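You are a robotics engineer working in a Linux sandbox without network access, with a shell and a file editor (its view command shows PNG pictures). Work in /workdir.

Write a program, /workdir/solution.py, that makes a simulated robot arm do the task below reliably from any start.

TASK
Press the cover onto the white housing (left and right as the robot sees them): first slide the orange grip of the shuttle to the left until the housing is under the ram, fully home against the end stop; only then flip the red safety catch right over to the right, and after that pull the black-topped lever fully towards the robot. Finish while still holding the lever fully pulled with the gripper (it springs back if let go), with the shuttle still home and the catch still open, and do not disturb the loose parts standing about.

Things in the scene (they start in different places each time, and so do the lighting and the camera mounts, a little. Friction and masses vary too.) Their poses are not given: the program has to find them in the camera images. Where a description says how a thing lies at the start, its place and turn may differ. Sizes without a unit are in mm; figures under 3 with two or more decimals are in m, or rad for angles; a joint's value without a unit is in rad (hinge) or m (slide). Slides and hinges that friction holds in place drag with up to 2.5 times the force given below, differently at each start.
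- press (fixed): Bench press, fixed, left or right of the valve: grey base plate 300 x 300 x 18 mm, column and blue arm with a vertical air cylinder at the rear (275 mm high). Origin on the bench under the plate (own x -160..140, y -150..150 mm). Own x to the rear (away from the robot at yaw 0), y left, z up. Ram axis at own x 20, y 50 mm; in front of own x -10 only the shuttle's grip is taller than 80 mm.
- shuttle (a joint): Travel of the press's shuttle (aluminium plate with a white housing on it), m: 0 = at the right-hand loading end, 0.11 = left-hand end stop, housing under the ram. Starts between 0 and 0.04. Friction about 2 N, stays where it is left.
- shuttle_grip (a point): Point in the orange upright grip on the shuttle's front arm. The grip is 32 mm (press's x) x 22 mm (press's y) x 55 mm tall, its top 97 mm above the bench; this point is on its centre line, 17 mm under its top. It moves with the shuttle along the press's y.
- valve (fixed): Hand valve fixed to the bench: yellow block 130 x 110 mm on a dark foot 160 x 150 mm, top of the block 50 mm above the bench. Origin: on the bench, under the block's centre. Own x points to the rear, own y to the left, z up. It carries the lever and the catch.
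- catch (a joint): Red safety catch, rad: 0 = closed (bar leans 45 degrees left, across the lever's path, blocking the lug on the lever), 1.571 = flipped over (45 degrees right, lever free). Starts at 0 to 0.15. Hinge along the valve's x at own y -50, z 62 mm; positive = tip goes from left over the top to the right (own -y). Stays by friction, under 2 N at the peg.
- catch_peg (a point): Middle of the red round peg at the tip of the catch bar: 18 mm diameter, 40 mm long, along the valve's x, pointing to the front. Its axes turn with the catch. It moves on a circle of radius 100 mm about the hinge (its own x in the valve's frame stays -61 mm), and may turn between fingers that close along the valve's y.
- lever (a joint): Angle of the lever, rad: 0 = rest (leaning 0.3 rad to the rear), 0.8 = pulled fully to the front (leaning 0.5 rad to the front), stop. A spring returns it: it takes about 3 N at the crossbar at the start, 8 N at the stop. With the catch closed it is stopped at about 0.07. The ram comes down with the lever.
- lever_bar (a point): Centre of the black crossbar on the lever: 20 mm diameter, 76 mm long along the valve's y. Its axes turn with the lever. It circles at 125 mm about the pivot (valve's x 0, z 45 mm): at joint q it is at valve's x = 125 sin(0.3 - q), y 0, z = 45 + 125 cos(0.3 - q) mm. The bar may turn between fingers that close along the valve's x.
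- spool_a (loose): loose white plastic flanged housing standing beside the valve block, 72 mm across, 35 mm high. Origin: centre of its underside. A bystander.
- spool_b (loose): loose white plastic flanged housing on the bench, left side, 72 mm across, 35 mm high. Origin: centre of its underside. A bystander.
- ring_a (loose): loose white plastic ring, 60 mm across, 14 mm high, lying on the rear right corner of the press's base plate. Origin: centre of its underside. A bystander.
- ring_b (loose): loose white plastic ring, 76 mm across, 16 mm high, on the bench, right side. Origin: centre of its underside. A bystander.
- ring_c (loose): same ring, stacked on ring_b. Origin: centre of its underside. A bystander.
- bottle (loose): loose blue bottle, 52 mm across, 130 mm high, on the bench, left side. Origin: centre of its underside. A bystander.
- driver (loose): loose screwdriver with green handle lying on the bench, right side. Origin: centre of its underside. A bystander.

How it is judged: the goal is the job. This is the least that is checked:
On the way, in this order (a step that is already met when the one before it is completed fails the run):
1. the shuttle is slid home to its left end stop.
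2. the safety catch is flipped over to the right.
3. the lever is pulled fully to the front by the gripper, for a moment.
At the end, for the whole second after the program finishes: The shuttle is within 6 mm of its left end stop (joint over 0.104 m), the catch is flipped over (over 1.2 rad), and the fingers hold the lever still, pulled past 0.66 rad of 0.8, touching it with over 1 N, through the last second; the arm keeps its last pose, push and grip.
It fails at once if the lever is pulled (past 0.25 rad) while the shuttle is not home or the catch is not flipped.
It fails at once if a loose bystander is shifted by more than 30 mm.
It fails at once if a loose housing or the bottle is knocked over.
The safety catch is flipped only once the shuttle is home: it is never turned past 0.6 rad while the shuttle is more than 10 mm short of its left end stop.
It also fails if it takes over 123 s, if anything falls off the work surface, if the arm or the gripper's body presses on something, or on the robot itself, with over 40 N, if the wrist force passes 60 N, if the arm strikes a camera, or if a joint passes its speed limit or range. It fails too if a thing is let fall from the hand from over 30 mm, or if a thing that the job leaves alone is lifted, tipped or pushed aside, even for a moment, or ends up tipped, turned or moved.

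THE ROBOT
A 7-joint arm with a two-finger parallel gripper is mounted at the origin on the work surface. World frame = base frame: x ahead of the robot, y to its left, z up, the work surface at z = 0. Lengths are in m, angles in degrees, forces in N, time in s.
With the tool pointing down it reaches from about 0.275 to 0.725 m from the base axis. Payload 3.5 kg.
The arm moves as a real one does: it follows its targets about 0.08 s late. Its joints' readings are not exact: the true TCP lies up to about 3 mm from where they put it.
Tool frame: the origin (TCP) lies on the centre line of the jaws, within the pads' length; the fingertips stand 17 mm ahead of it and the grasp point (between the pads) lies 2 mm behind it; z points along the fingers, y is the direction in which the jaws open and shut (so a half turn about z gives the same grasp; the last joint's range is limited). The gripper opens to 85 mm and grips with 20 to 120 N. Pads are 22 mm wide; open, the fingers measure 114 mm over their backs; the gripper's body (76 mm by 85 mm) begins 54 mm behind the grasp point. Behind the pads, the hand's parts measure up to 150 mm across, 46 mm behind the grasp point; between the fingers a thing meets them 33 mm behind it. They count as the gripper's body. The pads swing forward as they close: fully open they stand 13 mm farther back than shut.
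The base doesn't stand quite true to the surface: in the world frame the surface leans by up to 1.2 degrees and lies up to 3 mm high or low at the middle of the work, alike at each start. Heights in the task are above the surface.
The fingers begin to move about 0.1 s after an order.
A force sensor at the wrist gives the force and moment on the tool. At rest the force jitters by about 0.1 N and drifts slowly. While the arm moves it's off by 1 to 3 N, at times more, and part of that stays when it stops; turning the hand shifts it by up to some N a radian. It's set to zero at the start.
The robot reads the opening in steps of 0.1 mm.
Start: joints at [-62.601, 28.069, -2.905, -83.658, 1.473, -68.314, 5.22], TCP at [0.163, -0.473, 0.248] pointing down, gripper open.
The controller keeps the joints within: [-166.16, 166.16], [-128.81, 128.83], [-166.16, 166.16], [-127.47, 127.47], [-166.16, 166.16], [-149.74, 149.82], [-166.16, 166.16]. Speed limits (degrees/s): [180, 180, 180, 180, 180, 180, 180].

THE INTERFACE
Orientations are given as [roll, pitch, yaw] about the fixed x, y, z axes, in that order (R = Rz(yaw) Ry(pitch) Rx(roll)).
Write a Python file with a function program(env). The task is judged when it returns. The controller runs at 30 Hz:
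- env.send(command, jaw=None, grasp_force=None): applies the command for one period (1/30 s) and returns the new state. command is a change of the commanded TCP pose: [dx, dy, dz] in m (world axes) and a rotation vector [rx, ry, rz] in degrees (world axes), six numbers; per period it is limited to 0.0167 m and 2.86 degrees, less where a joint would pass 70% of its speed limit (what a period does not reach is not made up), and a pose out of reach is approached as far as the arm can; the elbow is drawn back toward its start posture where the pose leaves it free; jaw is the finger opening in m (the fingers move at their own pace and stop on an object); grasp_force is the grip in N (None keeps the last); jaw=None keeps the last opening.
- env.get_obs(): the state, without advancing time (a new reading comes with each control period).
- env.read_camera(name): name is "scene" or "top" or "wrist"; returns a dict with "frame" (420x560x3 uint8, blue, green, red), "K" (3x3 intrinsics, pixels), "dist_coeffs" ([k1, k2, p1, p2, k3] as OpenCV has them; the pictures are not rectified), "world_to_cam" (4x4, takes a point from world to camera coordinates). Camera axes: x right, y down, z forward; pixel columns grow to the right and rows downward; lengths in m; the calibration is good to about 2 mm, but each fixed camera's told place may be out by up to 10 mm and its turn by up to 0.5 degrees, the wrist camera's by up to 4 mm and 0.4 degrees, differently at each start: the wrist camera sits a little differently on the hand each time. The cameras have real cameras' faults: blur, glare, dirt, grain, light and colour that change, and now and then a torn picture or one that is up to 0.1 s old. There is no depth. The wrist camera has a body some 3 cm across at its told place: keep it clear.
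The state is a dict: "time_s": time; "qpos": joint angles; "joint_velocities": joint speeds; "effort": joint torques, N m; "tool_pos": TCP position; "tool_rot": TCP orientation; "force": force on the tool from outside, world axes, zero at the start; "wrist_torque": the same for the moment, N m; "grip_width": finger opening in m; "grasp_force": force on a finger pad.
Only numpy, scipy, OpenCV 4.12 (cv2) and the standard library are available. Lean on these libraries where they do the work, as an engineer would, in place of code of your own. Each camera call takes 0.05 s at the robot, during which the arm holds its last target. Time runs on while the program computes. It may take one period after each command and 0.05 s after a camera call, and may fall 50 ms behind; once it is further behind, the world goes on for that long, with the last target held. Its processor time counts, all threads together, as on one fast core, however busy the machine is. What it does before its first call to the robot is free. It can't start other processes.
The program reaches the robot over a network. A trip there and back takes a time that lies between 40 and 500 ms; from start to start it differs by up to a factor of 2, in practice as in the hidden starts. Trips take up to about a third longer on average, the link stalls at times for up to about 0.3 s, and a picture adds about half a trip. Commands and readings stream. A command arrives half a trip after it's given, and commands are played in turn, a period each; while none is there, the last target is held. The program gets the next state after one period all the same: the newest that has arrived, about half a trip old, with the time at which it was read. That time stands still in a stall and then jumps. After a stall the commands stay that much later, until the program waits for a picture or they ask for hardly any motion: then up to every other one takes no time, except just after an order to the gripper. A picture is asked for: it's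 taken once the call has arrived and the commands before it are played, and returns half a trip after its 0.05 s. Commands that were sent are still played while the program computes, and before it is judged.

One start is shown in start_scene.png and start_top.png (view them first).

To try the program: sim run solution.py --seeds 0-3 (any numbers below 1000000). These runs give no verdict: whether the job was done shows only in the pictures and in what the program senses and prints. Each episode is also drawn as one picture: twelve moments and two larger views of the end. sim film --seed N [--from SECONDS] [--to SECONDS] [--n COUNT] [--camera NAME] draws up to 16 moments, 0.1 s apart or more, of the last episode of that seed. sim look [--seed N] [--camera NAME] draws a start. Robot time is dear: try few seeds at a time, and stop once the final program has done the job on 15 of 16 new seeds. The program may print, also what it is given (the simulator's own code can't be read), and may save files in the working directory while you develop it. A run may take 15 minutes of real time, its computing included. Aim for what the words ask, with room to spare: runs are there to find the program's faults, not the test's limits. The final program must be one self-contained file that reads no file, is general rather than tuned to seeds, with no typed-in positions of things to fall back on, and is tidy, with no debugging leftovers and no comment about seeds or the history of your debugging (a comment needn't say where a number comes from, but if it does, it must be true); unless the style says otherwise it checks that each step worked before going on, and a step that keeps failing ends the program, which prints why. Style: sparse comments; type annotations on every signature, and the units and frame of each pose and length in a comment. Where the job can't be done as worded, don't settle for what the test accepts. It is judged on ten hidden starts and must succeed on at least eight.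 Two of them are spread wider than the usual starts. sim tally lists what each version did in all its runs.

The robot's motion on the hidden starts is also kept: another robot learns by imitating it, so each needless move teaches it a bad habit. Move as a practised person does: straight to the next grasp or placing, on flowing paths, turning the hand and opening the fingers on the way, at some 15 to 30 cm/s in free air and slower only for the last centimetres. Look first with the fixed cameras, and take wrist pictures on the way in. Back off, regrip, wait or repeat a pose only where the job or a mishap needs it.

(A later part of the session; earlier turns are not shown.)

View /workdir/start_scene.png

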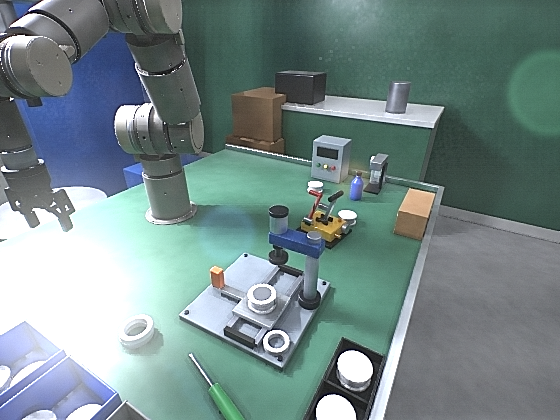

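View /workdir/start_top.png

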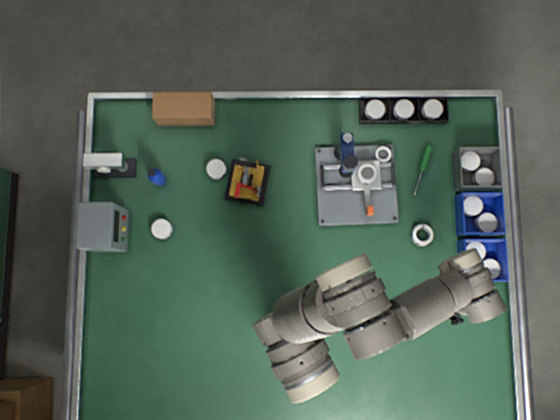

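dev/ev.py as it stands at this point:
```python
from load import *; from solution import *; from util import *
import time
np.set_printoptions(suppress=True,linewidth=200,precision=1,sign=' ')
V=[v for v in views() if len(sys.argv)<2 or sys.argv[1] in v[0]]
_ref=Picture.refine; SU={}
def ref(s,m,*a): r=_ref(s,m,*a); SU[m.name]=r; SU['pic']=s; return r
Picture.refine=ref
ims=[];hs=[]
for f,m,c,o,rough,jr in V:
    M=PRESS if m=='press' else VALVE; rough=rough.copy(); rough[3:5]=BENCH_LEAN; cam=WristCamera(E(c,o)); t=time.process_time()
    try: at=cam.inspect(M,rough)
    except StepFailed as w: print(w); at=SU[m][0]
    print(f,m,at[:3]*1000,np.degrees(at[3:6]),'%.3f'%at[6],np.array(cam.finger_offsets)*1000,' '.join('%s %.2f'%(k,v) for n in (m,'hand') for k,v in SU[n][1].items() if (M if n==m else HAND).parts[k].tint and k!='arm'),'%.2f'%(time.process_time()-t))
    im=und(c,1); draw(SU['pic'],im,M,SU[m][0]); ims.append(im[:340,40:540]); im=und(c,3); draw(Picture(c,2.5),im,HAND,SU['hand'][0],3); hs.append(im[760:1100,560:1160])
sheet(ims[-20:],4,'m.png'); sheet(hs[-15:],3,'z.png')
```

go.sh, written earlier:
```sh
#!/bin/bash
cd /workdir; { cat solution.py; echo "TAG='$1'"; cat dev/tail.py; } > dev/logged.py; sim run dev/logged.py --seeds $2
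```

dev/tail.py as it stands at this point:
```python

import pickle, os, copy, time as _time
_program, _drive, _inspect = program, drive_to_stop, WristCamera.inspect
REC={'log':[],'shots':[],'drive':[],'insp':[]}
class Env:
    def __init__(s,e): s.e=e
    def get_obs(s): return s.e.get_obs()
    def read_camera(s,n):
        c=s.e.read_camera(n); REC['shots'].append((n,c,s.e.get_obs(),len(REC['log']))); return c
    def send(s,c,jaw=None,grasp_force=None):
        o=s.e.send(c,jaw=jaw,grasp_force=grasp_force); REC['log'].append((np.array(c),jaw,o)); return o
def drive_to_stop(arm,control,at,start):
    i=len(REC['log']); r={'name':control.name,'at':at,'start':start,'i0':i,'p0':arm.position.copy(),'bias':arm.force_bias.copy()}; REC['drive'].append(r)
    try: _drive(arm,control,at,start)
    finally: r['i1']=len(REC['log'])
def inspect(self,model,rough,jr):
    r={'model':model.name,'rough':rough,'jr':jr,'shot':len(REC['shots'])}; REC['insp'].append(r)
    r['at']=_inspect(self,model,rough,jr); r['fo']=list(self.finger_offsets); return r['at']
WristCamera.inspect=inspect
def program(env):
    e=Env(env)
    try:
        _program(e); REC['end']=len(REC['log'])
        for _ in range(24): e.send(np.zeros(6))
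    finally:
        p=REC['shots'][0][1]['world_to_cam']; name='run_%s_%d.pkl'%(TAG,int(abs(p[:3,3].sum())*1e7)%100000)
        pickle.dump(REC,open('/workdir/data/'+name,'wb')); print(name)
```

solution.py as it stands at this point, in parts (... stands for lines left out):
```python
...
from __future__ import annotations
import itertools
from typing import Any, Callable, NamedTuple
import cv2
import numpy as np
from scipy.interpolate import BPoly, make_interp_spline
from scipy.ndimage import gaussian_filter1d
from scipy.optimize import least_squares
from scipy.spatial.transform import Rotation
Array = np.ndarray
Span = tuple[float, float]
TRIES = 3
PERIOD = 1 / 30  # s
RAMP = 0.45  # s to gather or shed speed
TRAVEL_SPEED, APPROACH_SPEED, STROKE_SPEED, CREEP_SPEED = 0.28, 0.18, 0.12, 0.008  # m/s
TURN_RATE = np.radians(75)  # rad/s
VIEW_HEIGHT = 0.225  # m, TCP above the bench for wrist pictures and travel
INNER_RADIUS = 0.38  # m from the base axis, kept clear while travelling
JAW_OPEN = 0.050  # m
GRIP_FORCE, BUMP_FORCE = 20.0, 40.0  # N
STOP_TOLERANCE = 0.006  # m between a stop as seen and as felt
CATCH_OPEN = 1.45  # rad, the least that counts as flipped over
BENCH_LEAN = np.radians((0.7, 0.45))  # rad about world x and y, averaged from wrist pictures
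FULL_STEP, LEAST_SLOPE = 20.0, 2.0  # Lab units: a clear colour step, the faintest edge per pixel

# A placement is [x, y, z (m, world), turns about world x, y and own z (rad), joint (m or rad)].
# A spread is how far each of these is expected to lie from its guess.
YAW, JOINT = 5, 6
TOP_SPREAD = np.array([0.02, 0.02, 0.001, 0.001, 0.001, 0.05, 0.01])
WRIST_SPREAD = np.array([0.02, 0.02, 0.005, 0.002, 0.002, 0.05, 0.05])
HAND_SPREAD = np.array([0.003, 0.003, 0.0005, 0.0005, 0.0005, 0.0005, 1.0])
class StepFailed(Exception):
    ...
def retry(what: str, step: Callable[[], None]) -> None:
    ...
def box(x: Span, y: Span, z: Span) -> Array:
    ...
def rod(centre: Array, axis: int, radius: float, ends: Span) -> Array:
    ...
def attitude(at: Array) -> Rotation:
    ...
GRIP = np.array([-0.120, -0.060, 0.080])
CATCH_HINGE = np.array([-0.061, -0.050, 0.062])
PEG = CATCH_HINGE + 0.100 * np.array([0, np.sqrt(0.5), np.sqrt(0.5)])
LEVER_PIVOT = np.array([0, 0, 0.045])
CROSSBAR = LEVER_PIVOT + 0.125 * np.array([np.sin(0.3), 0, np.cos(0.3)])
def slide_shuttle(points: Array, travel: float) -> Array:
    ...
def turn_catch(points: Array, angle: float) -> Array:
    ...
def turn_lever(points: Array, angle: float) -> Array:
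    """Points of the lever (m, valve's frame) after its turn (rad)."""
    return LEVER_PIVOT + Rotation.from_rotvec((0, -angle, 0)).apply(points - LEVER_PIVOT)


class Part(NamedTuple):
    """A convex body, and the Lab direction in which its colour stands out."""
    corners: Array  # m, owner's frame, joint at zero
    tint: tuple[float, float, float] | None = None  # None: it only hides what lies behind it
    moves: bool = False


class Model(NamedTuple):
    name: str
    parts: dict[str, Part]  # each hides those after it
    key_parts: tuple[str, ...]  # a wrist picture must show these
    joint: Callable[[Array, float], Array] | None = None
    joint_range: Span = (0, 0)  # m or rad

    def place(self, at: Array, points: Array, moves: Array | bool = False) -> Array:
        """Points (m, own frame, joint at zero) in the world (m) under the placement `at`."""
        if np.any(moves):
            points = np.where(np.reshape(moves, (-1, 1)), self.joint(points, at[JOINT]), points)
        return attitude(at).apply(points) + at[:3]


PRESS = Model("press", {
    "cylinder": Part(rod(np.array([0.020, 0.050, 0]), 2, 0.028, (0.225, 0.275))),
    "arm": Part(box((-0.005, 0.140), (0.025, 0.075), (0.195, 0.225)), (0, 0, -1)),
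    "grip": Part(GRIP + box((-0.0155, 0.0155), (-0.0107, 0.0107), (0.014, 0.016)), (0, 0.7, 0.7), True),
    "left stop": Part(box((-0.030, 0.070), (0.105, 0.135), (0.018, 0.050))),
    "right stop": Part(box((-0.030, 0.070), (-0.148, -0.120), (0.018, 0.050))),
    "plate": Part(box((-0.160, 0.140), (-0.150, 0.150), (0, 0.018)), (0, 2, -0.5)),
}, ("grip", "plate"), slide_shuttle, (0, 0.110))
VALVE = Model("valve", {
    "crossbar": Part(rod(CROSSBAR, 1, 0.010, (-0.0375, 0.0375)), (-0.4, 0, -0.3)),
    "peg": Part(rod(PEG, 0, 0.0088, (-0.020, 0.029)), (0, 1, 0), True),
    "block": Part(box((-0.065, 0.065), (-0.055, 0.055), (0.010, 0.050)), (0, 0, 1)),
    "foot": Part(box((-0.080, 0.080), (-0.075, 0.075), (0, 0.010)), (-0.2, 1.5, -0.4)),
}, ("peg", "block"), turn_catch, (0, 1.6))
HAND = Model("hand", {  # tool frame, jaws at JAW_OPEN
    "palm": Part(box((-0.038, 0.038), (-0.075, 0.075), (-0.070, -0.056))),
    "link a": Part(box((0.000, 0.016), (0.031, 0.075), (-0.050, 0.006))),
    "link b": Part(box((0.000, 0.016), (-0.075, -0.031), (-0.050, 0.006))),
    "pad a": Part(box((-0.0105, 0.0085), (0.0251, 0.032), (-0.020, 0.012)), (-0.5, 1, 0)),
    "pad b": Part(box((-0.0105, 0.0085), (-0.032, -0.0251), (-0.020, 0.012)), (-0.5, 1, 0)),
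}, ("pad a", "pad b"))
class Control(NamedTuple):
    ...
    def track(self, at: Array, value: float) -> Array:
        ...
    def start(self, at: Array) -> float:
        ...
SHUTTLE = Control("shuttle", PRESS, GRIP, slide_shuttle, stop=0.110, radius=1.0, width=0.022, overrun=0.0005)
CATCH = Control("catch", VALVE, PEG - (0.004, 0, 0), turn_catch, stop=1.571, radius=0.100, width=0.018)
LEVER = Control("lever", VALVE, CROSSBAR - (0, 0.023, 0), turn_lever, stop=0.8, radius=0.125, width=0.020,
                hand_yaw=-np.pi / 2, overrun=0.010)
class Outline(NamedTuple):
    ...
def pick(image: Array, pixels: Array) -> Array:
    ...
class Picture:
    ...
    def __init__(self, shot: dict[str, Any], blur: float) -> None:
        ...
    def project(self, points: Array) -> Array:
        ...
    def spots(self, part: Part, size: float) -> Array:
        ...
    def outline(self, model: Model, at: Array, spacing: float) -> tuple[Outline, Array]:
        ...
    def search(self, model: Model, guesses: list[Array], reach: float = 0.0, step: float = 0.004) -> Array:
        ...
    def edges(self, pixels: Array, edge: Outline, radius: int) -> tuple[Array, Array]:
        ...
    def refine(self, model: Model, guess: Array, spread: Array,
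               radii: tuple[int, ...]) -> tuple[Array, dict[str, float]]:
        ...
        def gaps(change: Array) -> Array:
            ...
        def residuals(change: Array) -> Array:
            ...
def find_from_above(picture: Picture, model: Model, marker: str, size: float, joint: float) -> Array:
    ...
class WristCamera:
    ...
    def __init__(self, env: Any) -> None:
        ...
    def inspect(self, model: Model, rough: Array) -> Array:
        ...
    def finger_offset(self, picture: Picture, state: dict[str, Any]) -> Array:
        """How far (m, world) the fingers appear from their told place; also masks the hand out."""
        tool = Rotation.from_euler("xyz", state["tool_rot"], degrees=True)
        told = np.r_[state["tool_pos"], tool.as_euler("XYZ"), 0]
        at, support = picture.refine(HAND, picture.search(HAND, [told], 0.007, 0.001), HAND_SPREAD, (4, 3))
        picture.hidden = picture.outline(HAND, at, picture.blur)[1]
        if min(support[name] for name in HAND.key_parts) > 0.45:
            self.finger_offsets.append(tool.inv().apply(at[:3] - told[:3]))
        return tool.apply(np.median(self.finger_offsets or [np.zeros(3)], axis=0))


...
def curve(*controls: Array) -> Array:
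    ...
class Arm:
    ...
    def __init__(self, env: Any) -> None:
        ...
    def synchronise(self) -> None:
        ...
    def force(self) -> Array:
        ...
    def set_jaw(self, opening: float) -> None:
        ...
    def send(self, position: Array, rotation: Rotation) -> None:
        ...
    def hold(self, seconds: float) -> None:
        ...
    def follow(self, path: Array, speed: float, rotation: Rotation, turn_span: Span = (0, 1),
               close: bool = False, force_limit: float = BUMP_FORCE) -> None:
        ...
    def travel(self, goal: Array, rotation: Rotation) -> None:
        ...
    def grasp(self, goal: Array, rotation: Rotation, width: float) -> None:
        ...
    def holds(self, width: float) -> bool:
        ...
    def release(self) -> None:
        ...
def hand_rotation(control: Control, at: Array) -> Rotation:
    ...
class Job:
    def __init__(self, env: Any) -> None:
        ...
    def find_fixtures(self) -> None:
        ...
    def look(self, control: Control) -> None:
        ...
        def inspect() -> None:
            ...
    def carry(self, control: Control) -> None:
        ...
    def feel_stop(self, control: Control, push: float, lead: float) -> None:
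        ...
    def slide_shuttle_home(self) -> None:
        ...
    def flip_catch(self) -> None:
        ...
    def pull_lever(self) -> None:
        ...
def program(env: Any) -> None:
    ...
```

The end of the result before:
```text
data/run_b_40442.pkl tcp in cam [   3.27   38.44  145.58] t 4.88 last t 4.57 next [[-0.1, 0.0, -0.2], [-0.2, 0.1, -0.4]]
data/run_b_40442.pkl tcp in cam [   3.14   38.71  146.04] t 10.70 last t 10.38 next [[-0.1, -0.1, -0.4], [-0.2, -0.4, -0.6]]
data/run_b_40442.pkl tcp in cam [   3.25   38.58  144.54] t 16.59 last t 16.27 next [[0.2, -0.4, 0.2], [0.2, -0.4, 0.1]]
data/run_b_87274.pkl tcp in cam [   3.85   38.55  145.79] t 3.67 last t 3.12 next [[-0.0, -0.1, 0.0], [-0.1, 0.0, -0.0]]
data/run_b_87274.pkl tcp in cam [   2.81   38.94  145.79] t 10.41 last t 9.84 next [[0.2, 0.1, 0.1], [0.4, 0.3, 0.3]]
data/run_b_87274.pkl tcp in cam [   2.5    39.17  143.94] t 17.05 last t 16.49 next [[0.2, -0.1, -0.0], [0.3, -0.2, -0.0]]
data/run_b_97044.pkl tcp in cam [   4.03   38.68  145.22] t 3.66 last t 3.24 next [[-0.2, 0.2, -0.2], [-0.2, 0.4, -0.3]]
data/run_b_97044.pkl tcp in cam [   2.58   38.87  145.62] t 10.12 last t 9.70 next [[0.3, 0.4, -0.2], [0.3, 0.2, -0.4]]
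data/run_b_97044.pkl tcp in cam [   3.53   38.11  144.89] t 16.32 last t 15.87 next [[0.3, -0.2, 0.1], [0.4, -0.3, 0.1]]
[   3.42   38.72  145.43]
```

```bash
cd /workdir; python3 - <<'E'
s=open('solution.py').read()
s=s.replace('''FULL_STEP, LEAST''','''TCP_IN_CAMERA = np.array([0.0034, 0.0387, 0.1454])  # m, wrist camera's frame, by its told mount
FULL_STEP, LEAST''')
s=s.replace('''        told = np.r_[state["tool_pos"], tool.as_euler("XYZ"), 0]
''','''        tcp = np.linalg.solve(picture.world_to_cam, np.r_[TCP_IN_CAMERA, 1])[:3]  # m, world, when pictured
        told = np.r_[tcp, tool.as_euler("XYZ"), 0]
''').replace("at[:3] - told[:3]","at[:3] - tcp")
s=s.replace('"palm": Part(box((-0.038, 0.038), (-0.075, 0.075), (-0.070, -0.056)))','"palm": Part(box((-0.038, 0.020), (-0.075, 0.075), (-0.070, -0.056)))')
s=s.replace("(-0.020, 0.012)), (-0.5, 1, 0))","(-0.020, 0.012)), (-0.3, 1.5, 0))")
open('solution.py','w').write(s)
E
python3 dev/ev.py
```

View /workdir/z.png

```text
a_28499 press [ 583.1 -242.7   -5.3] [  0.7   0.3  12.3] 0.027 [[ 0.1 -1.9  0.8]] grip 0.97 plate 1.00 pad a 0.76 pad b 0.77 0.71
a_28499 valve [ 574.9  161.6    2.3] [ 0.9  0.5 -5.8] 0.143 [[ 0.2 -1.9  0.5]] crossbar 0.89 peg 0.82 block 0.88 foot 0.76 pad a 0.76 pad b 0.76 0.21
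a_28499 valve [ 575.8  162.2    0.1] [ 0.6  0.5 -5.7] 1.609 [[ 0.  -1.9  0.9]] crossbar 0.92 peg 0.75 block 0.82 foot 0.63 pad a 0.76 pad b 0.67 0.17
a_28499 valve [ 575.9  162.2    0.7] [ 0.6  0.5 -5.8] 1.607 [[ 0.1 -2.   0.8]] crossbar 0.95 peg 0.82 block 0.80 foot 0.62 pad a 0.76 pad b 0.68 0.15
a_28499 valve [ 576.   162.6    0.2] [ 0.7  0.5 -5.9] 1.614 [[ 0.1 -2.   0.8]] crossbar 0.95 peg 0.79 block 0.77 foot 0.50 pad a 0.76 pad b 0.68 0.16
b_40442 press [ 544.2  295.9    4.4] [ 0.7  0.3 -4. ] 0.001 [[-0.7  2.   0.3]] grip 0.97 plate 1.00 pad a 0.68 pad b 0.83 0.13
b_40442 valve [541.  -96.7  -0.9] [  0.9   0.3 -13.5] 0.138 [[-0.4  2.   0.1]] crossbar 0.71 peg 0.80 block 0.92 foot 0.82 pad a 0.76 pad b 0.54 0.16
b_40442 valve [542.9 -98.3  -1.2] [  0.5   0.2 -13.2] 1.593 [[-0.6  2.1  0.4]] crossbar 0.81 peg 0.93 block 0.89 foot 0.83 pad a 0.76 pad b 0.66 0.16
b_87274 press [525.  -79.7  -4.3] [  0.7   0.3  15.6] 0.039 [[-1.8  1.3  0.3]] grip 0.97 plate 0.69 pad a 0.68 pad b 0.69 0.12
b_87274 valve [ 459.8  331.1    3.2] [ 0.6  0.4 -0.4] 0.041 [[-1.1  1.2  1. ]] crossbar 0.97 peg 0.94 block 0.90 foot 0.85 pad a 0.76 pad b 0.74 0.14
b_87274 valve [ 459.9  333.7    2.4] [ 0.6  0.6 -0.2] 1.603 [[-0.9  1.2  0.8]] crossbar 0.78 peg 0.77 block 0.74 foot 0.80 pad a 0.76 pad b 0.60 0.16
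b_97044 press [ 645.  -198.    -5.3] [ 0.7  0.4  3.2] 0.005 [[-0.2  2.5  0.9]] grip 1.00 plate 1.00 pad a 0.76 pad b 0.67 0.12
b_97044 valve [ 650.3  208.9    1.6] [ 0.8  0.3 -0.7] 0.110 [[ 0.   2.4  1. ]] crossbar 0.96 peg 0.91 block 0.90 foot 0.87 pad a 0.76 pad b 0.75 0.14
b_97044 valve [651.2 209.7  -0.8] [ 0.6  0.4 -0.6] 1.611 [[-0.9  2.5 -0. ]] crossbar 0.99 peg 0.82 block 0.74 foot 0.92 pad a 0.63 pad b 0.64 0.14
```

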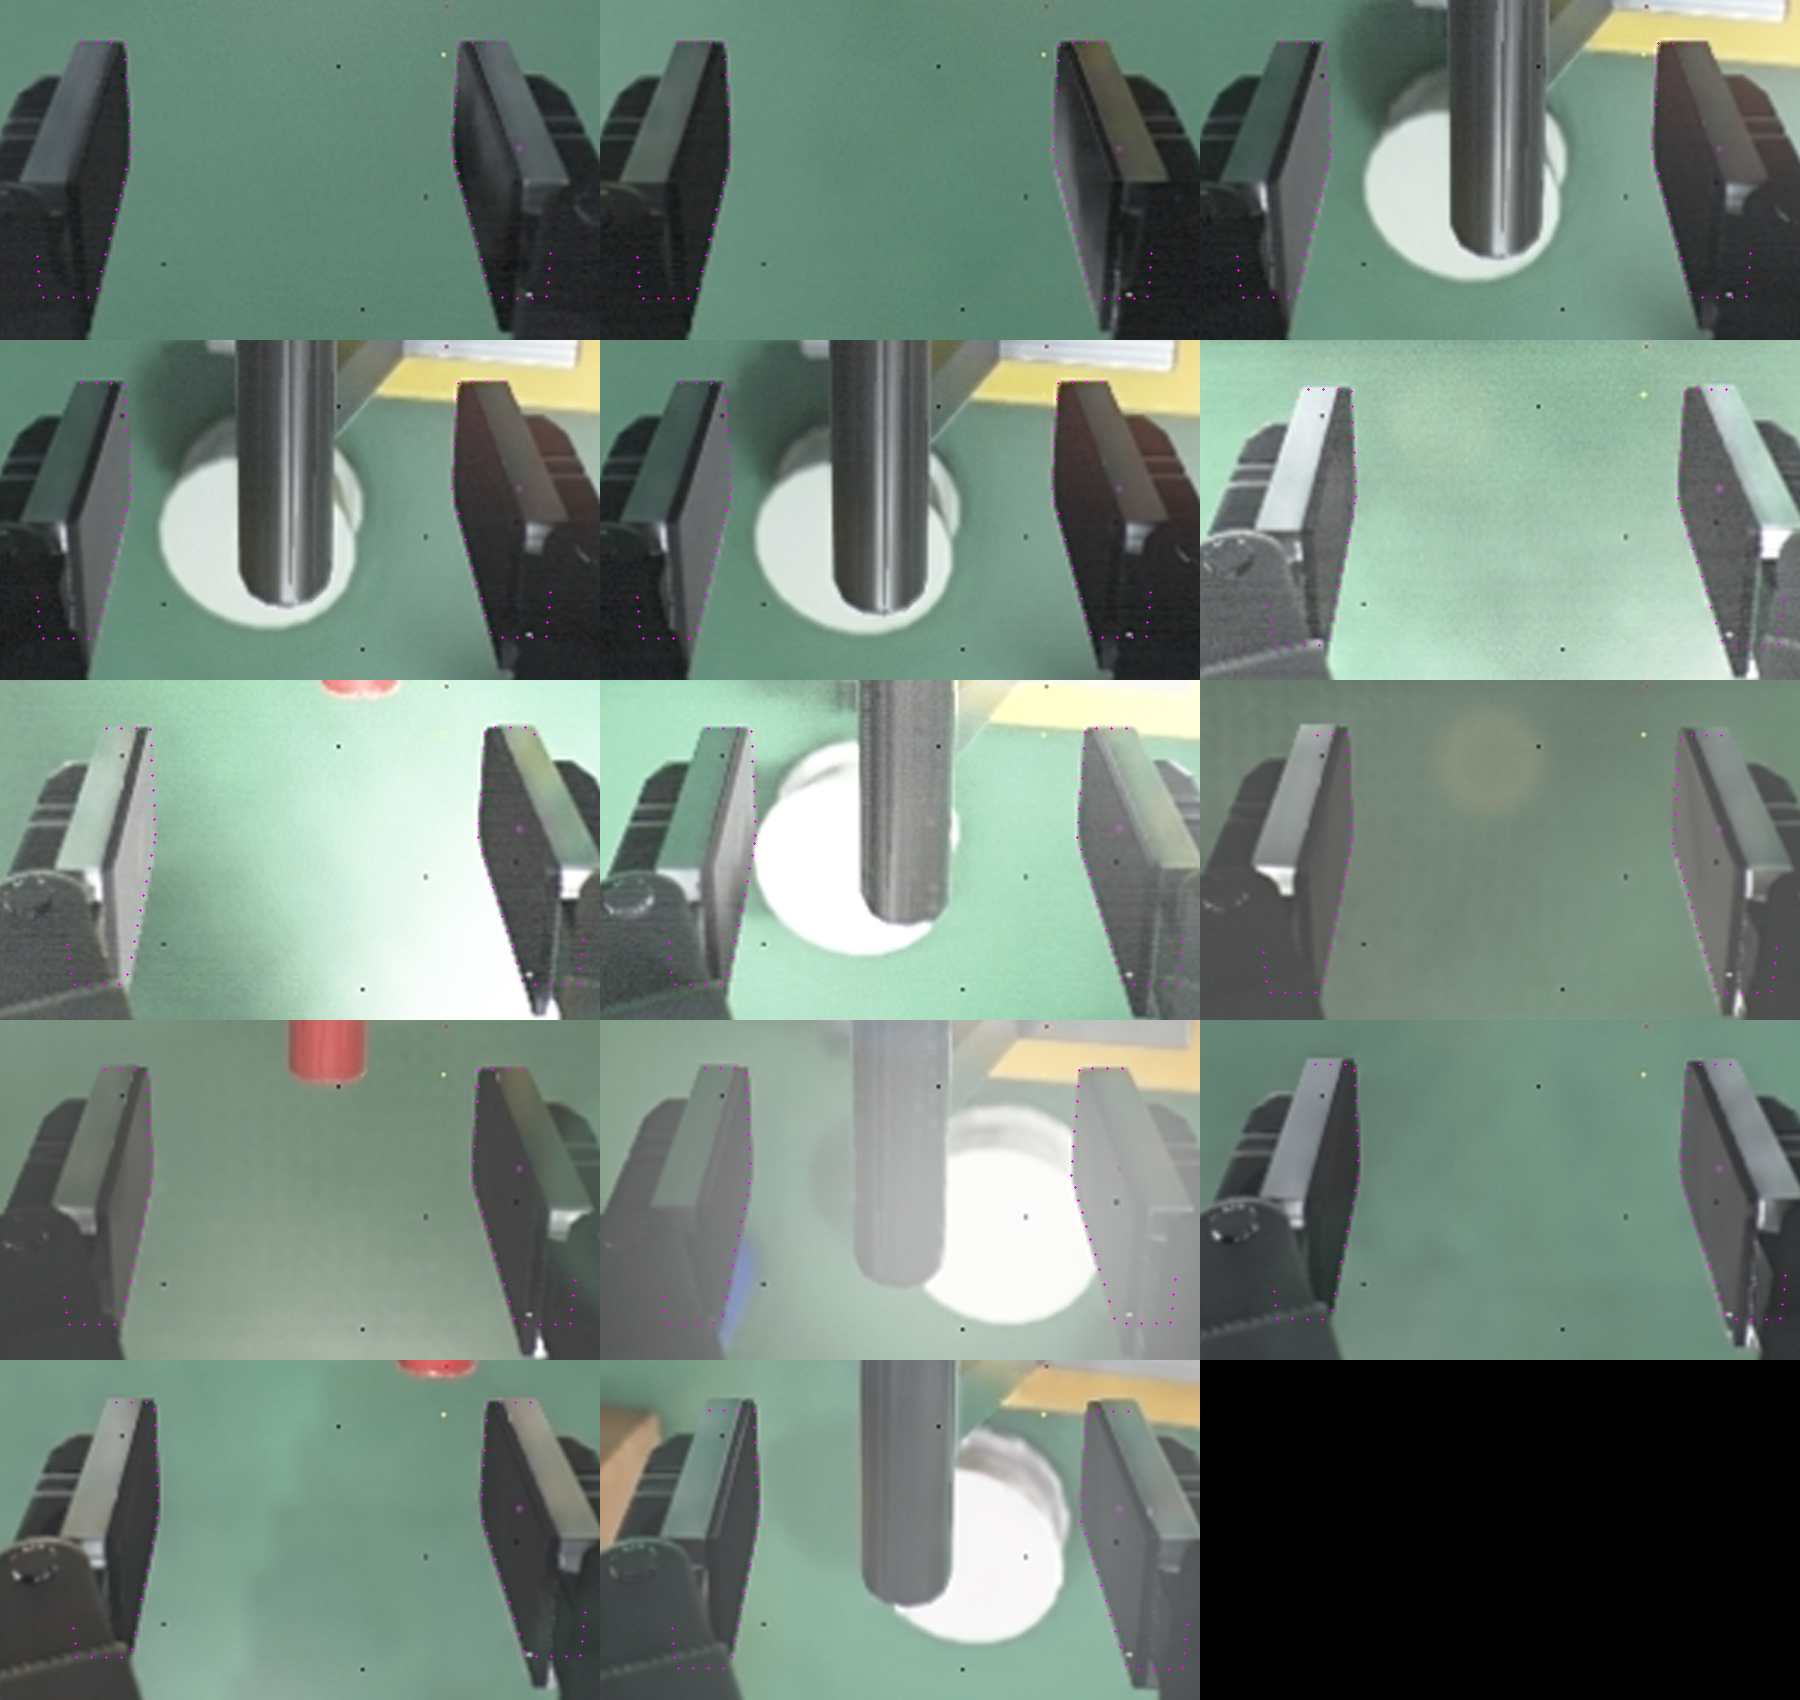

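```bash
cd /workdir; sed -i 's/box((-0.038, 0.020), (-0.075/box((-0.038, 0.028), (-0.075/; s/(-0.0105, 0.0085)/(-0.0095, 0.0085)/' solution.py
cat > dev/tail.py <<'E'

import pickle
_program, _inspect, _grasp = program, WristCamera.inspect, Arm.grasp
REC={'log':[],'shots':[],'drive':[],'insp':[],'cmd':[]}
class Env:
    def __init__(s,e): s.e=e
    def get_obs(s): return s.e.get_obs()
    def read_camera(s,n):
        c=s.e.read_camera(n); REC['shots'].append((n,c,s.e.get_obs(),len(REC['log']))); return c
    def send(s,c,jaw=None,grasp_force=None):
        o=s.e.send(c,jaw=jaw,grasp_force=grasp_force); REC['log'].append((np.array(c),jaw,o))
        if jaw==JAW_OPEN and REC['drive']: REC['drive'][-1].setdefault('i1',len(REC['log'])-1)
        return o
def grasp(arm,goal,rot,width):
    i=len(REC['log']); _grasp(arm,goal,rot,width)
    REC['drive'].append({'name':{.022:'shuttle',.018:'catch',.02:'lever'}[width],'at':REC['insp'][-1]['at'],'ig':i,'i0':len(REC['log']),'p0':arm.position.copy(),'bias':arm.force_bias.copy()})
Arm.grasp=grasp
def inspect(self,model,rough):
    r={'model':model.name,'rough':rough.copy(),'jr':None,'shot':len(REC['shots'])}; REC['insp'].append(r)
    at=_inspect(self,model,rough); r['at']=at.copy(); r['fo']=list(self.finger_offsets); return at
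WristCamera.inspect=inspect
def program(env):
    e=Env(env)
    try:
        _program(e); REC['end']=len(REC['log'])
        if REC['drive']: REC['drive'][-1].setdefault('i1',len(REC['log']))
        for _ in range(24): e.send(np.zeros(6))
    finally:
        p=REC['shots'][0][1]['world_to_cam']; name='run_%s_%d.pkl'%(TAG,int(abs(p[:3,3].sum())*1e7)%100000)
        pickle.dump(REC,open('/workdir/data/'+name,'wb')); print(name)
E
sed -i 's/c\.arm/c.radius/g' dev/sum.py dev/show.py; dev/go.sh c 72,25,88,139; python3 dev/sum.py data/run_c_*.pkl
```

```text
seed 72: ran (19.96 s, 1.34 s of it while the program computed)
  peaks (forces smoothed over 0.04 s; joint_speed as a share of its limit): {'wrist_N': 26.84, 'joint_speed': 0.44}
  printed:
    done: shuttle home, catch open, lever held at its stop
    run_c_80905.pkl
seed 25: ran (21.96 s, 1.01 s of it while the program computed)
  peaks (forces smoothed over 0.04 s; joint_speed as a share of its limit): {'wrist_N': 29.48, 'joint_speed': 0.46}
  printed:
    done: shuttle home, catch open, lever held at its stop
    run_c_98082.pkl
seed 88: ran (21.58 s, 1.02 s of it while the program computed)
  peaks (forces smoothed over 0.04 s; joint_speed as a share of its limit): {'wrist_N': 29.19, 'joint_speed': 0.47}
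  printed:
    done: shuttle home, catch open, lever held at its stop
    run_c_26386.pkl
seed 139: ran (20.74 s, 1.1 s of it while the program computed)
  peaks (forces smoothed over 0.04 s; joint_speed as a share of its limit): {'wrist_N': 33.63, 'joint_speed': 0.46}
  printed:
    done: shuttle home, catch open, lever held at its stop
    run_c_59050.pkl
seed 25 drawn, picture: /workdir/pics/film_12_25.png
seed 72 drawn, picture: /workdir/pics/film_12_72.png
seed 88 drawn, picture: /workdir/pics/film_12_88.png
seed 139 drawn, picture: /workdir/pics/film_12_139.png
4 run
data/run_c_26386.pkl T 19.2 trip 0.80 shots 4 q4 -120.0 -79.0 q7 -35.0 70.0 q3 -21.0 11.0
    press [ 534.4  182.1    1.5] [ 0.7  0.4  9.1] 0.015 n 1 [[ 1.5  0.8  0.4]] rough err [ 13.    9.9] 0.2
    valve [ 492.1 -169.2   -3.2] [ 0.7  0.4 -6.3] 0.063 n 2 [[ 2.9  0.8  0.7]] rough err [ 13.9  10.5] 0.8
    valve [ 491.9 -167.    -5.1] [ 0.6  0.5 -6.1] 1.603 n 3 [[ 3.3  0.8  0.3]] rough err [ 0.2 -2.2] -0.3
    shuttle  drag 4.5 maxF(stroke) 14 | detect got -0.5 | final cmd 0.8 got -0.5 res 14 peak 16  k 11.0 | dwell 0.47  w 21.8
    catch    drag 5.9 maxF(stroke) 31 | detect got -21.8 | final cmd -0.0 got 0.5 res 30 peak 31  k -58.6 | dwell 0.16  w 17.3
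    lever    drag 10.6 maxF(stroke) 14 | detect got 0.4 | final cmd 10.3 got 0.7 res 23 peak 29  k 2.4 | dwell 0.83  w 19.3
data/run_c_59050.pkl T 18.5 trip 0.50 shots 4 q4 -119.0 -57.0 q7 -31.0 71.0 q3 -12.0 10.0
    press [ 543.2  137.8    0.6] [  0.7   0.3 -10. ] 0.038 n 1 [[-1.9 -0.3 -0.1]] rough err [ 5.3 -5.5] 0.3
    valve [ 572.  -287.1   -4.7] [ 0.6  0.3 -7.9] 0.021 n 2 [[-0.4 -0.3  0.2]] rough err [ 8.1 -4.7] -0.2
    valve [ 570.8 -285.5   -3.9] [ 0.6  0.4 -7.9] 1.591 n 3 [[-0.5 -0.3  0.3]] rough err [ 1.2 -1.6] 0.0
    shuttle  drag 3.6 maxF(stroke) 14 | detect got 0.8 | final cmd 3.2 got 0.9 res 14 peak 17  k 6.2 | dwell 0.62  w 21.8
    catch    drag 3.6 maxF(stroke) 35 | detect got -7.9 | final cmd 0.0 got -0.4 res 34 peak 35  k 91.9 | dwell 0.17  w 17.3
    lever    drag 11.1 maxF(stroke) 18 | detect got -0.4 | final cmd 10.0 got -0.1 res 23 peak 26  k 2.3 | dwell 0.80  w 19.3
data/run_c_80905.pkl T 17.6 trip 0.47 shots 4 q4 -117.0 -84.0 q7 -40.0 104.0 q3 -27.0 8.0
    press [ 508.3 -171.5   -2. ] [ 0.7  0.3  4.7] 0.004 n 1 [[ 3.1  1.4  0.2]] rough err [15.5 -1.6] -0.3
    valve [ 450.7  181.5    2.8] [ 0.7  0.4  6.3] 0.107 n 2 [[ 3.1  1.4  0.2]] rough err [15.2 -0.3] -0.3
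    valve [ 449.5  180.1    1.9] [ 0.6  0.6  6.7] 1.574 n 3 [[ 3.3  1.5 -0.1]] rough err [ 1.2  1.4] -0.3
    shuttle  drag 5.6 maxF(stroke) 13 | detect got -0.1 | final cmd 1.3 got -0.0 res 16 peak 28  k 12.3 | dwell 0.47  w 21.7
    catch    drag 4.6 maxF(stroke) 21 | detect got -14.3 | final cmd -0.0 got -1.4 res 17 peak 21  k 11.8 | dwell 0.17  w 17.1
    lever    drag 10.6 maxF(stroke) 14 | detect got 0.6 | final cmd 10.5 got 0.9 res 22 peak 29  k 2.3 | dwell 0.83  w 19.3
data/run_c_98082.pkl T 19.5 trip 0.82 shots 4 q4 -118.0 -47.0 q7 -54.0 47.0 q3 -12.0 16.0
    press [ 560.8  145.5    1.3] [  0.7   0.3  11. ] 0.009 n 1 [[ 0.3 -1.8  0.6]] rough err [-12.   -2.7] -0.2
    valve [ 643.5 -237.5   -4.6] [  0.9   0.4  22.1] 0.084 n 2 [[ 0.2 -1.8  0.7]] rough err [-9.8  1.3] -0.3
    valve [ 644.6 -237.7   -6.3] [  0.8   0.4  22.3] 1.577 n 3 [[-0.  -1.8  1.1]] rough err [-1.1  0.2] -0.2
    shuttle  drag 2.4 maxF(stroke) 17 | detect got -1.4 | final cmd 0.5 got -1.5 res 20 peak 33  k 9.9 | dwell 0.43  w 21.8
    catch    drag 3.2 maxF(stroke) 16 | detect got -22.6 | final cmd 0.0 got -0.3 res 16 peak 16  k 52.2 | dwell 0.20  w 17.1
    lever    drag 11.1 maxF(stroke) 18 | detect got 1.1 | final cmd 10.3 got 1.2 res 24 peak 30  k 2.6 | dwell 0.82  w 19.3
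```

View /workdir/pics/film_12_72.png

```bash
cd /workdir; cat > dev/d.py <<'E'
import sys,pickle; sys.path[:0]=['.','dev']
from solution import *
np.set_printoptions(suppress=True,linewidth=220,precision=1,sign=' ')
for f in sys.argv[2:]:
  R=pickle.load(open(f,'rb')); L=R['log']; print(f)
  for r in R['drive']:
    if r['name']!=sys.argv[1]: continue
    at=r['at']; Rf=attitude(at).inv()
    for i in range(r['i0']-4,r['i1']+20,2):
        o=L[i][2]; p=Rf.apply(o['tool_pos']-at[:3])-CATCH_HINGE; a=np.arctan2(-p[1],p[2])+np.pi/4; F=Rf.apply(o['force']-r['bias']); u=p*[0,1,1]/np.hypot(*p[1:])
        print(i-r['i0'],'q %.2f r %.1f x %.1f'%(a,np.hypot(*p[1:])*1000,p[0]*1000),'Fx %.1f Frad %.1f Ftan %.1f'%(F[0],F@u,F@[0,u[2],-u[1]]),'g %.0f'%o['grasp_force'])
E
python3 dev/d.py catch data/run_c_59050.pkl data/run_c_26386.pkl
```

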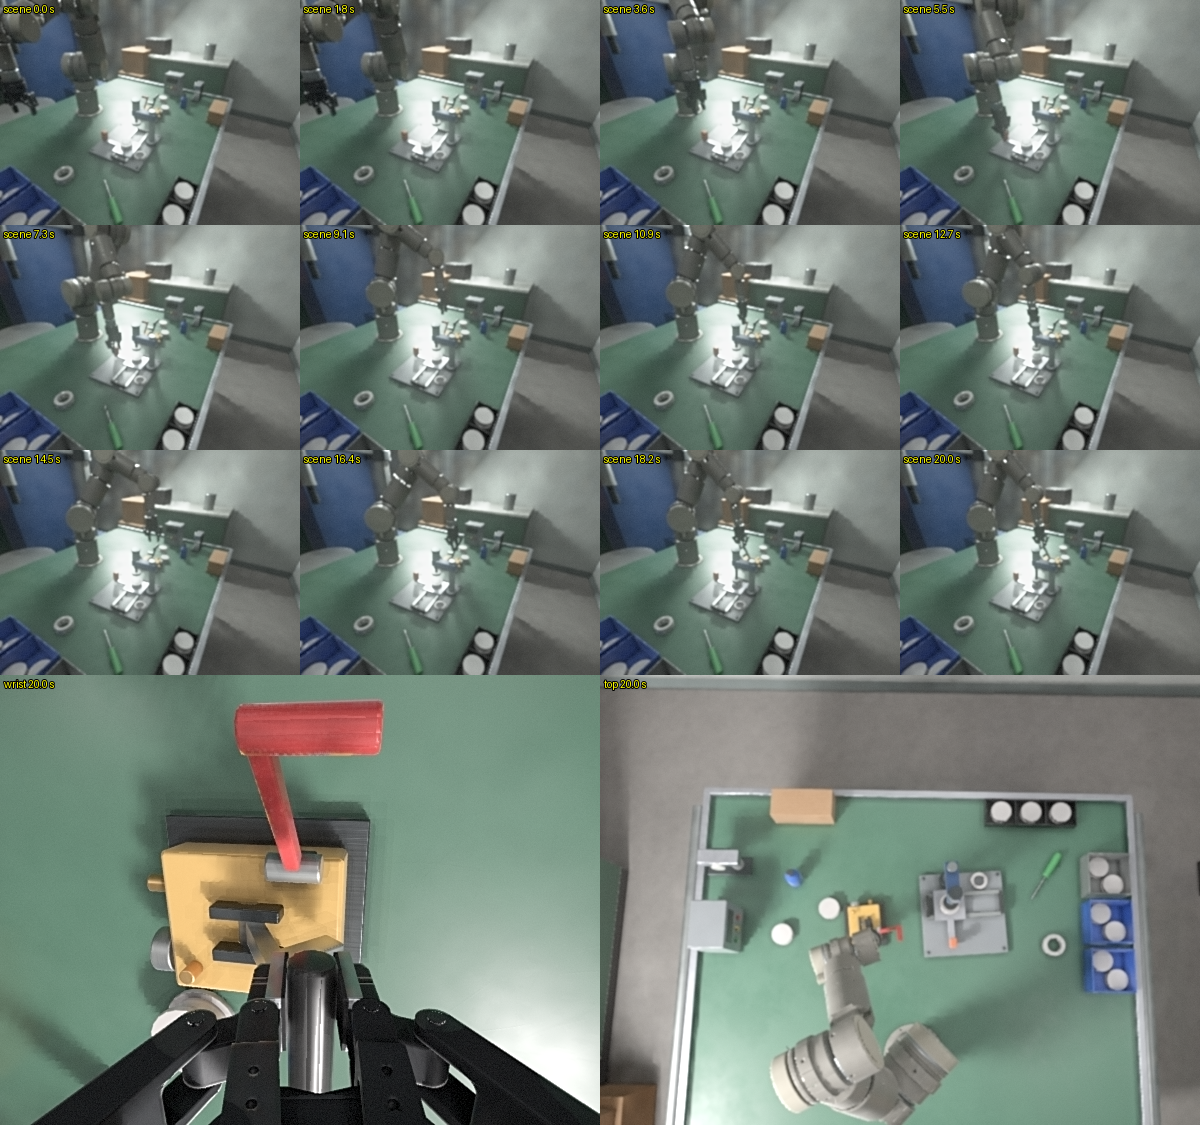

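```text
data/run_c_59050.pkl
-4 q 0.04 r 99.4 x -3.9 Fx 0.2 Frad -0.3 Ftan 0.4 g 0
-2 q 0.04 r 99.6 x -3.5 Fx -0.2 Frad -0.1 Ftan -0.7 g 0
0 q 0.02 r 101.1 x -3.3 Fx -5.6 Frad 1.4 Ftan -1.1 g 24
2 q 0.02 r 100.8 x -3.5 Fx -4.3 Frad 21.7 Ftan 1.6 g 26
4 q 0.02 r 100.9 x -3.4 Fx -4.2 Frad 10.1 Ftan -1.3 g 25
6 q 0.02 r 101.0 x -3.4 Fx -3.5 Frad 7.8 Ftan -0.8 g 25
8 q 0.02 r 100.9 x -3.4 Fx -3.0 Frad 10.5 Ftan 1.1 g 25
10 q 0.02 r 100.9 x -3.4 Fx -2.3 Frad 7.9 Ftan 2.1 g 25
12 q 0.02 r 100.9 x -3.6 Fx 2.7 Frad 5.7 Ftan 4.0 g 24
14 q 0.05 r 101.0 x -3.7 Fx 3.3 Frad 5.3 Ftan 7.3 g 24
16 q 0.10 r 101.2 x -3.6 Fx 1.2 Frad 10.5 Ftan 6.8 g 24
18 q 0.16 r 101.5 x -3.6 Fx -2.4 Frad 19.2 Ftan 6.1 g 25
20 q 0.24 r 102.0 x -3.5 Fx -5.8 Frad 29.6 Ftan 6.5 g 25
22 q 0.31 r 102.4 x -3.4 Fx -9.7 Frad 32.5 Ftan 10.2 g 25
24 q 0.40 r 101.7 x -3.4 Fx -7.6 Frad 26.5 Ftan 7.3 g 26
26 q 0.51 r 101.6 x -3.4 Fx -4.1 Frad 13.6 Ftan 5.9 g 25
28 q 0.59 r 101.5 x -3.4 Fx -3.9 Frad 13.1 Ftan 6.5 g 25
30 q 0.67 r 101.1 x -3.4 Fx -2.9 Frad 11.8 Ftan 6.7 g 25
32 q 0.75 r 100.7 x -3.4 Fx -2.5 Frad 7.3 Ftan 6.1 g 25
34 q 0.83 r 100.5 x -3.4 Fx -2.9 Frad 7.6 Ftan 7.5 g 25
36 q 0.91 r 100.3 x -3.4 Fx -1.7 Frad 3.6 Ftan 7.2 g 25
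38 q 1.00 r 100.1 x -3.4 Fx -0.4 Frad 5.9 Ftan 8.1 g 25
40 q 1.08 r 99.9 x -3.4 Fx -0.9 Frad 5.1 Ftan 7.1 g 25
42 q 1.16 r 99.6 x -3.5 Fx -0.9 Frad 4.2 Ftan 6.4 g 25
44 q 1.23 r 99.4 x -3.5 Fx -2.3 Frad 3.3 Ftan 6.4 g 25
46 q 1.31 r 99.4 x -3.5 Fx -0.3 Frad 2.8 Ftan 7.5 g 25
48 q 1.38 r 98.8 x -3.6 Fx 1.4 Frad -0.2 Ftan 7.9 g 25
50 q 1.46 r 98.8 x -3.6 Fx 1.2 Frad 1.9 Ftan 6.7 g 25
52 q 1.52 r 99.2 x -3.7 Fx 1.2 Frad 1.4 Ftan 6.3 g 25
54 q 1.55 r 99.0 x -3.8 Fx 1.5 Frad 1.4 Ftan 5.6 g 25
56 q 1.57 r 98.9 x -3.8 Fx 2.3 Frad 0.6 Ftan 6.3 g 25
58 q 1.57 r 99.0 x -3.7 Fx 2.4 Frad -1.6 Ftan 4.4 g 25
60 q 1.57 r 99.2 x -3.8 Fx 0.7 Frad -0.8 Ftan 0.9 g 0
62 q 1.58 r 100.4 x -4.7 Fx 0.0 Frad 0.5 Ftan 0.0 g 0
64 q 1.58 r 100.8 x -4.8 Fx -0.1 Frad 0.2 Ftan 0.4 g 0
66 q 1.58 r 100.4 x -4.5 Fx 0.1 Frad -0.1 Ftan -0.2 g 0
68 q 1.57 r 100.8 x -5.4 Fx -0.6 Frad -0.1 Ftan -0.7 g 0
70 q 1.53 r 104.2 x -6.9 Fx -0.6 Frad -1.1 Ftan -0.4 g 0
data/run_c_26386.pkl
-4 q 0.07 r 98.5 x -4.6 Fx 0.4 Frad 0.0 Ftan 0.6 g 0
-2 q 0.08 r 98.6 x -4.1 Fx 0.5 Frad -0.1 Ftan 0.1 g 0
0 q 0.06 r 99.9 x -4.0 Fx -5.2 Frad 10.4 Ftan 0.9 g 24
2 q 0.06 r 99.8 x -4.1 Fx -3.9 Frad 16.0 Ftan 1.6 g 25
4 q 0.06 r 99.9 x -4.2 Fx -1.8 Frad 10.4 Ftan 2.4 g 25
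6 q 0.06 r 100.0 x -4.1 Fx -1.2 Frad 4.1 Ftan 1.1 g 24
8 q 0.06 r 99.9 x -4.2 Fx -1.2 Frad 6.3 Ftan 0.5 g 24
10 q 0.06 r 99.9 x -4.1 Fx -1.7 Frad 7.8 Ftan 0.5 g 24
12 q 0.06 r 99.9 x -4.2 Fx -1.3 Frad 6.4 Ftan 1.4 g 24
14 q 0.06 r 99.9 x -4.1 Fx -1.4 Frad 6.9 Ftan 3.5 g 24
16 q 0.07 r 99.9 x -4.3 Fx 1.3 Frad 7.8 Ftan 4.6 g 24
18 q 0.10 r 100.0 x -4.4 Fx 3.6 Frad 9.3 Ftan 6.4 g 24
20 q 0.14 r 100.3 x -4.3 Fx 1.4 Frad 13.2 Ftan 6.5 g 24
22 q 0.22 r 100.7 x -4.3 Fx -1.2 Frad 25.0 Ftan 5.9 g 25
24 q 0.29 r 101.0 x -4.1 Fx -2.8 Frad 24.1 Ftan 5.5 g 25
26 q 0.37 r 100.4 x -4.1 Fx -3.7 Frad 22.7 Ftan 6.2 g 25
28 q 0.46 r 99.7 x -4.1 Fx -0.5 Frad 13.3 Ftan 6.3 g 25
30 q 0.55 r 99.3 x -4.1 Fx 1.1 Frad 11.8 Ftan 6.9 g 25
32 q 0.64 r 99.7 x -4.0 Fx -0.3 Frad 10.0 Ftan 7.3 g 25
34 q 0.71 r 100.1 x -3.9 Fx -0.3 Frad 7.7 Ftan 6.3 g 25
36 q 0.79 r 100.0 x -3.9 Fx 1.1 Frad 6.6 Ftan 6.9 g 25
38 q 0.87 r 99.9 x -3.9 Fx -0.7 Frad 5.8 Ftan 6.8 g 25
40 q 0.95 r 99.8 x -3.9 Fx -1.2 Frad 4.9 Ftan 6.5 g 25
42 q 1.04 r 99.8 x -3.8 Fx 0.1 Frad 4.9 Ftan 5.3 g 25
44 q 1.11 r 99.8 x -3.9 Fx 2.2 Frad 3.9 Ftan 6.6 g 25
46 q 1.19 r 99.8 x -4.0 Fx 3.3 Frad 3.4 Ftan 6.8 g 24
48 q 1.27 r 99.8 x -4.0 Fx 1.6 Frad 3.4 Ftan 6.8 g 24
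50 q 1.35 r 99.7 x -4.0 Fx 3.5 Frad 3.0 Ftan 5.2 g 24
52 q 1.43 r 99.7 x -4.0 Fx 3.3 Frad 2.3 Ftan 4.8 g 24
54 q 1.49 r 99.7 x -4.1 Fx 4.4 Frad 2.6 Ftan 6.7 g 25
56 q 1.54 r 99.6 x -4.2 Fx 5.2 Frad 1.4 Ftan 4.8 g 25
58 q 1.57 r 99.6 x -4.2 Fx 4.4 Frad 0.5 Ftan 5.3 g 25
60 q 1.58 r 99.6 x -4.2 Fx 4.0 Frad 1.3 Ftan 6.2 g 25
62 q 1.58 r 99.6 x -4.1 Fx 2.9 Frad 1.7 Ftan 5.6 g 25
64 q 1.58 r 99.5 x -4.9 Fx -0.2 Frad -1.2 Ftan 0.5 g 0
66 q 1.58 r 99.8 x -4.9 Fx 0.4 Frad 0.5 Ftan 0.1 g 0
68 q 1.58 r 99.9 x -4.8 Fx 0.4 Frad 0.7 Ftan 0.5 g 0
70 q 1.58 r 99.9 x -4.9 Fx 0.5 Frad -0.3 Ftan -0.8 g 0
```

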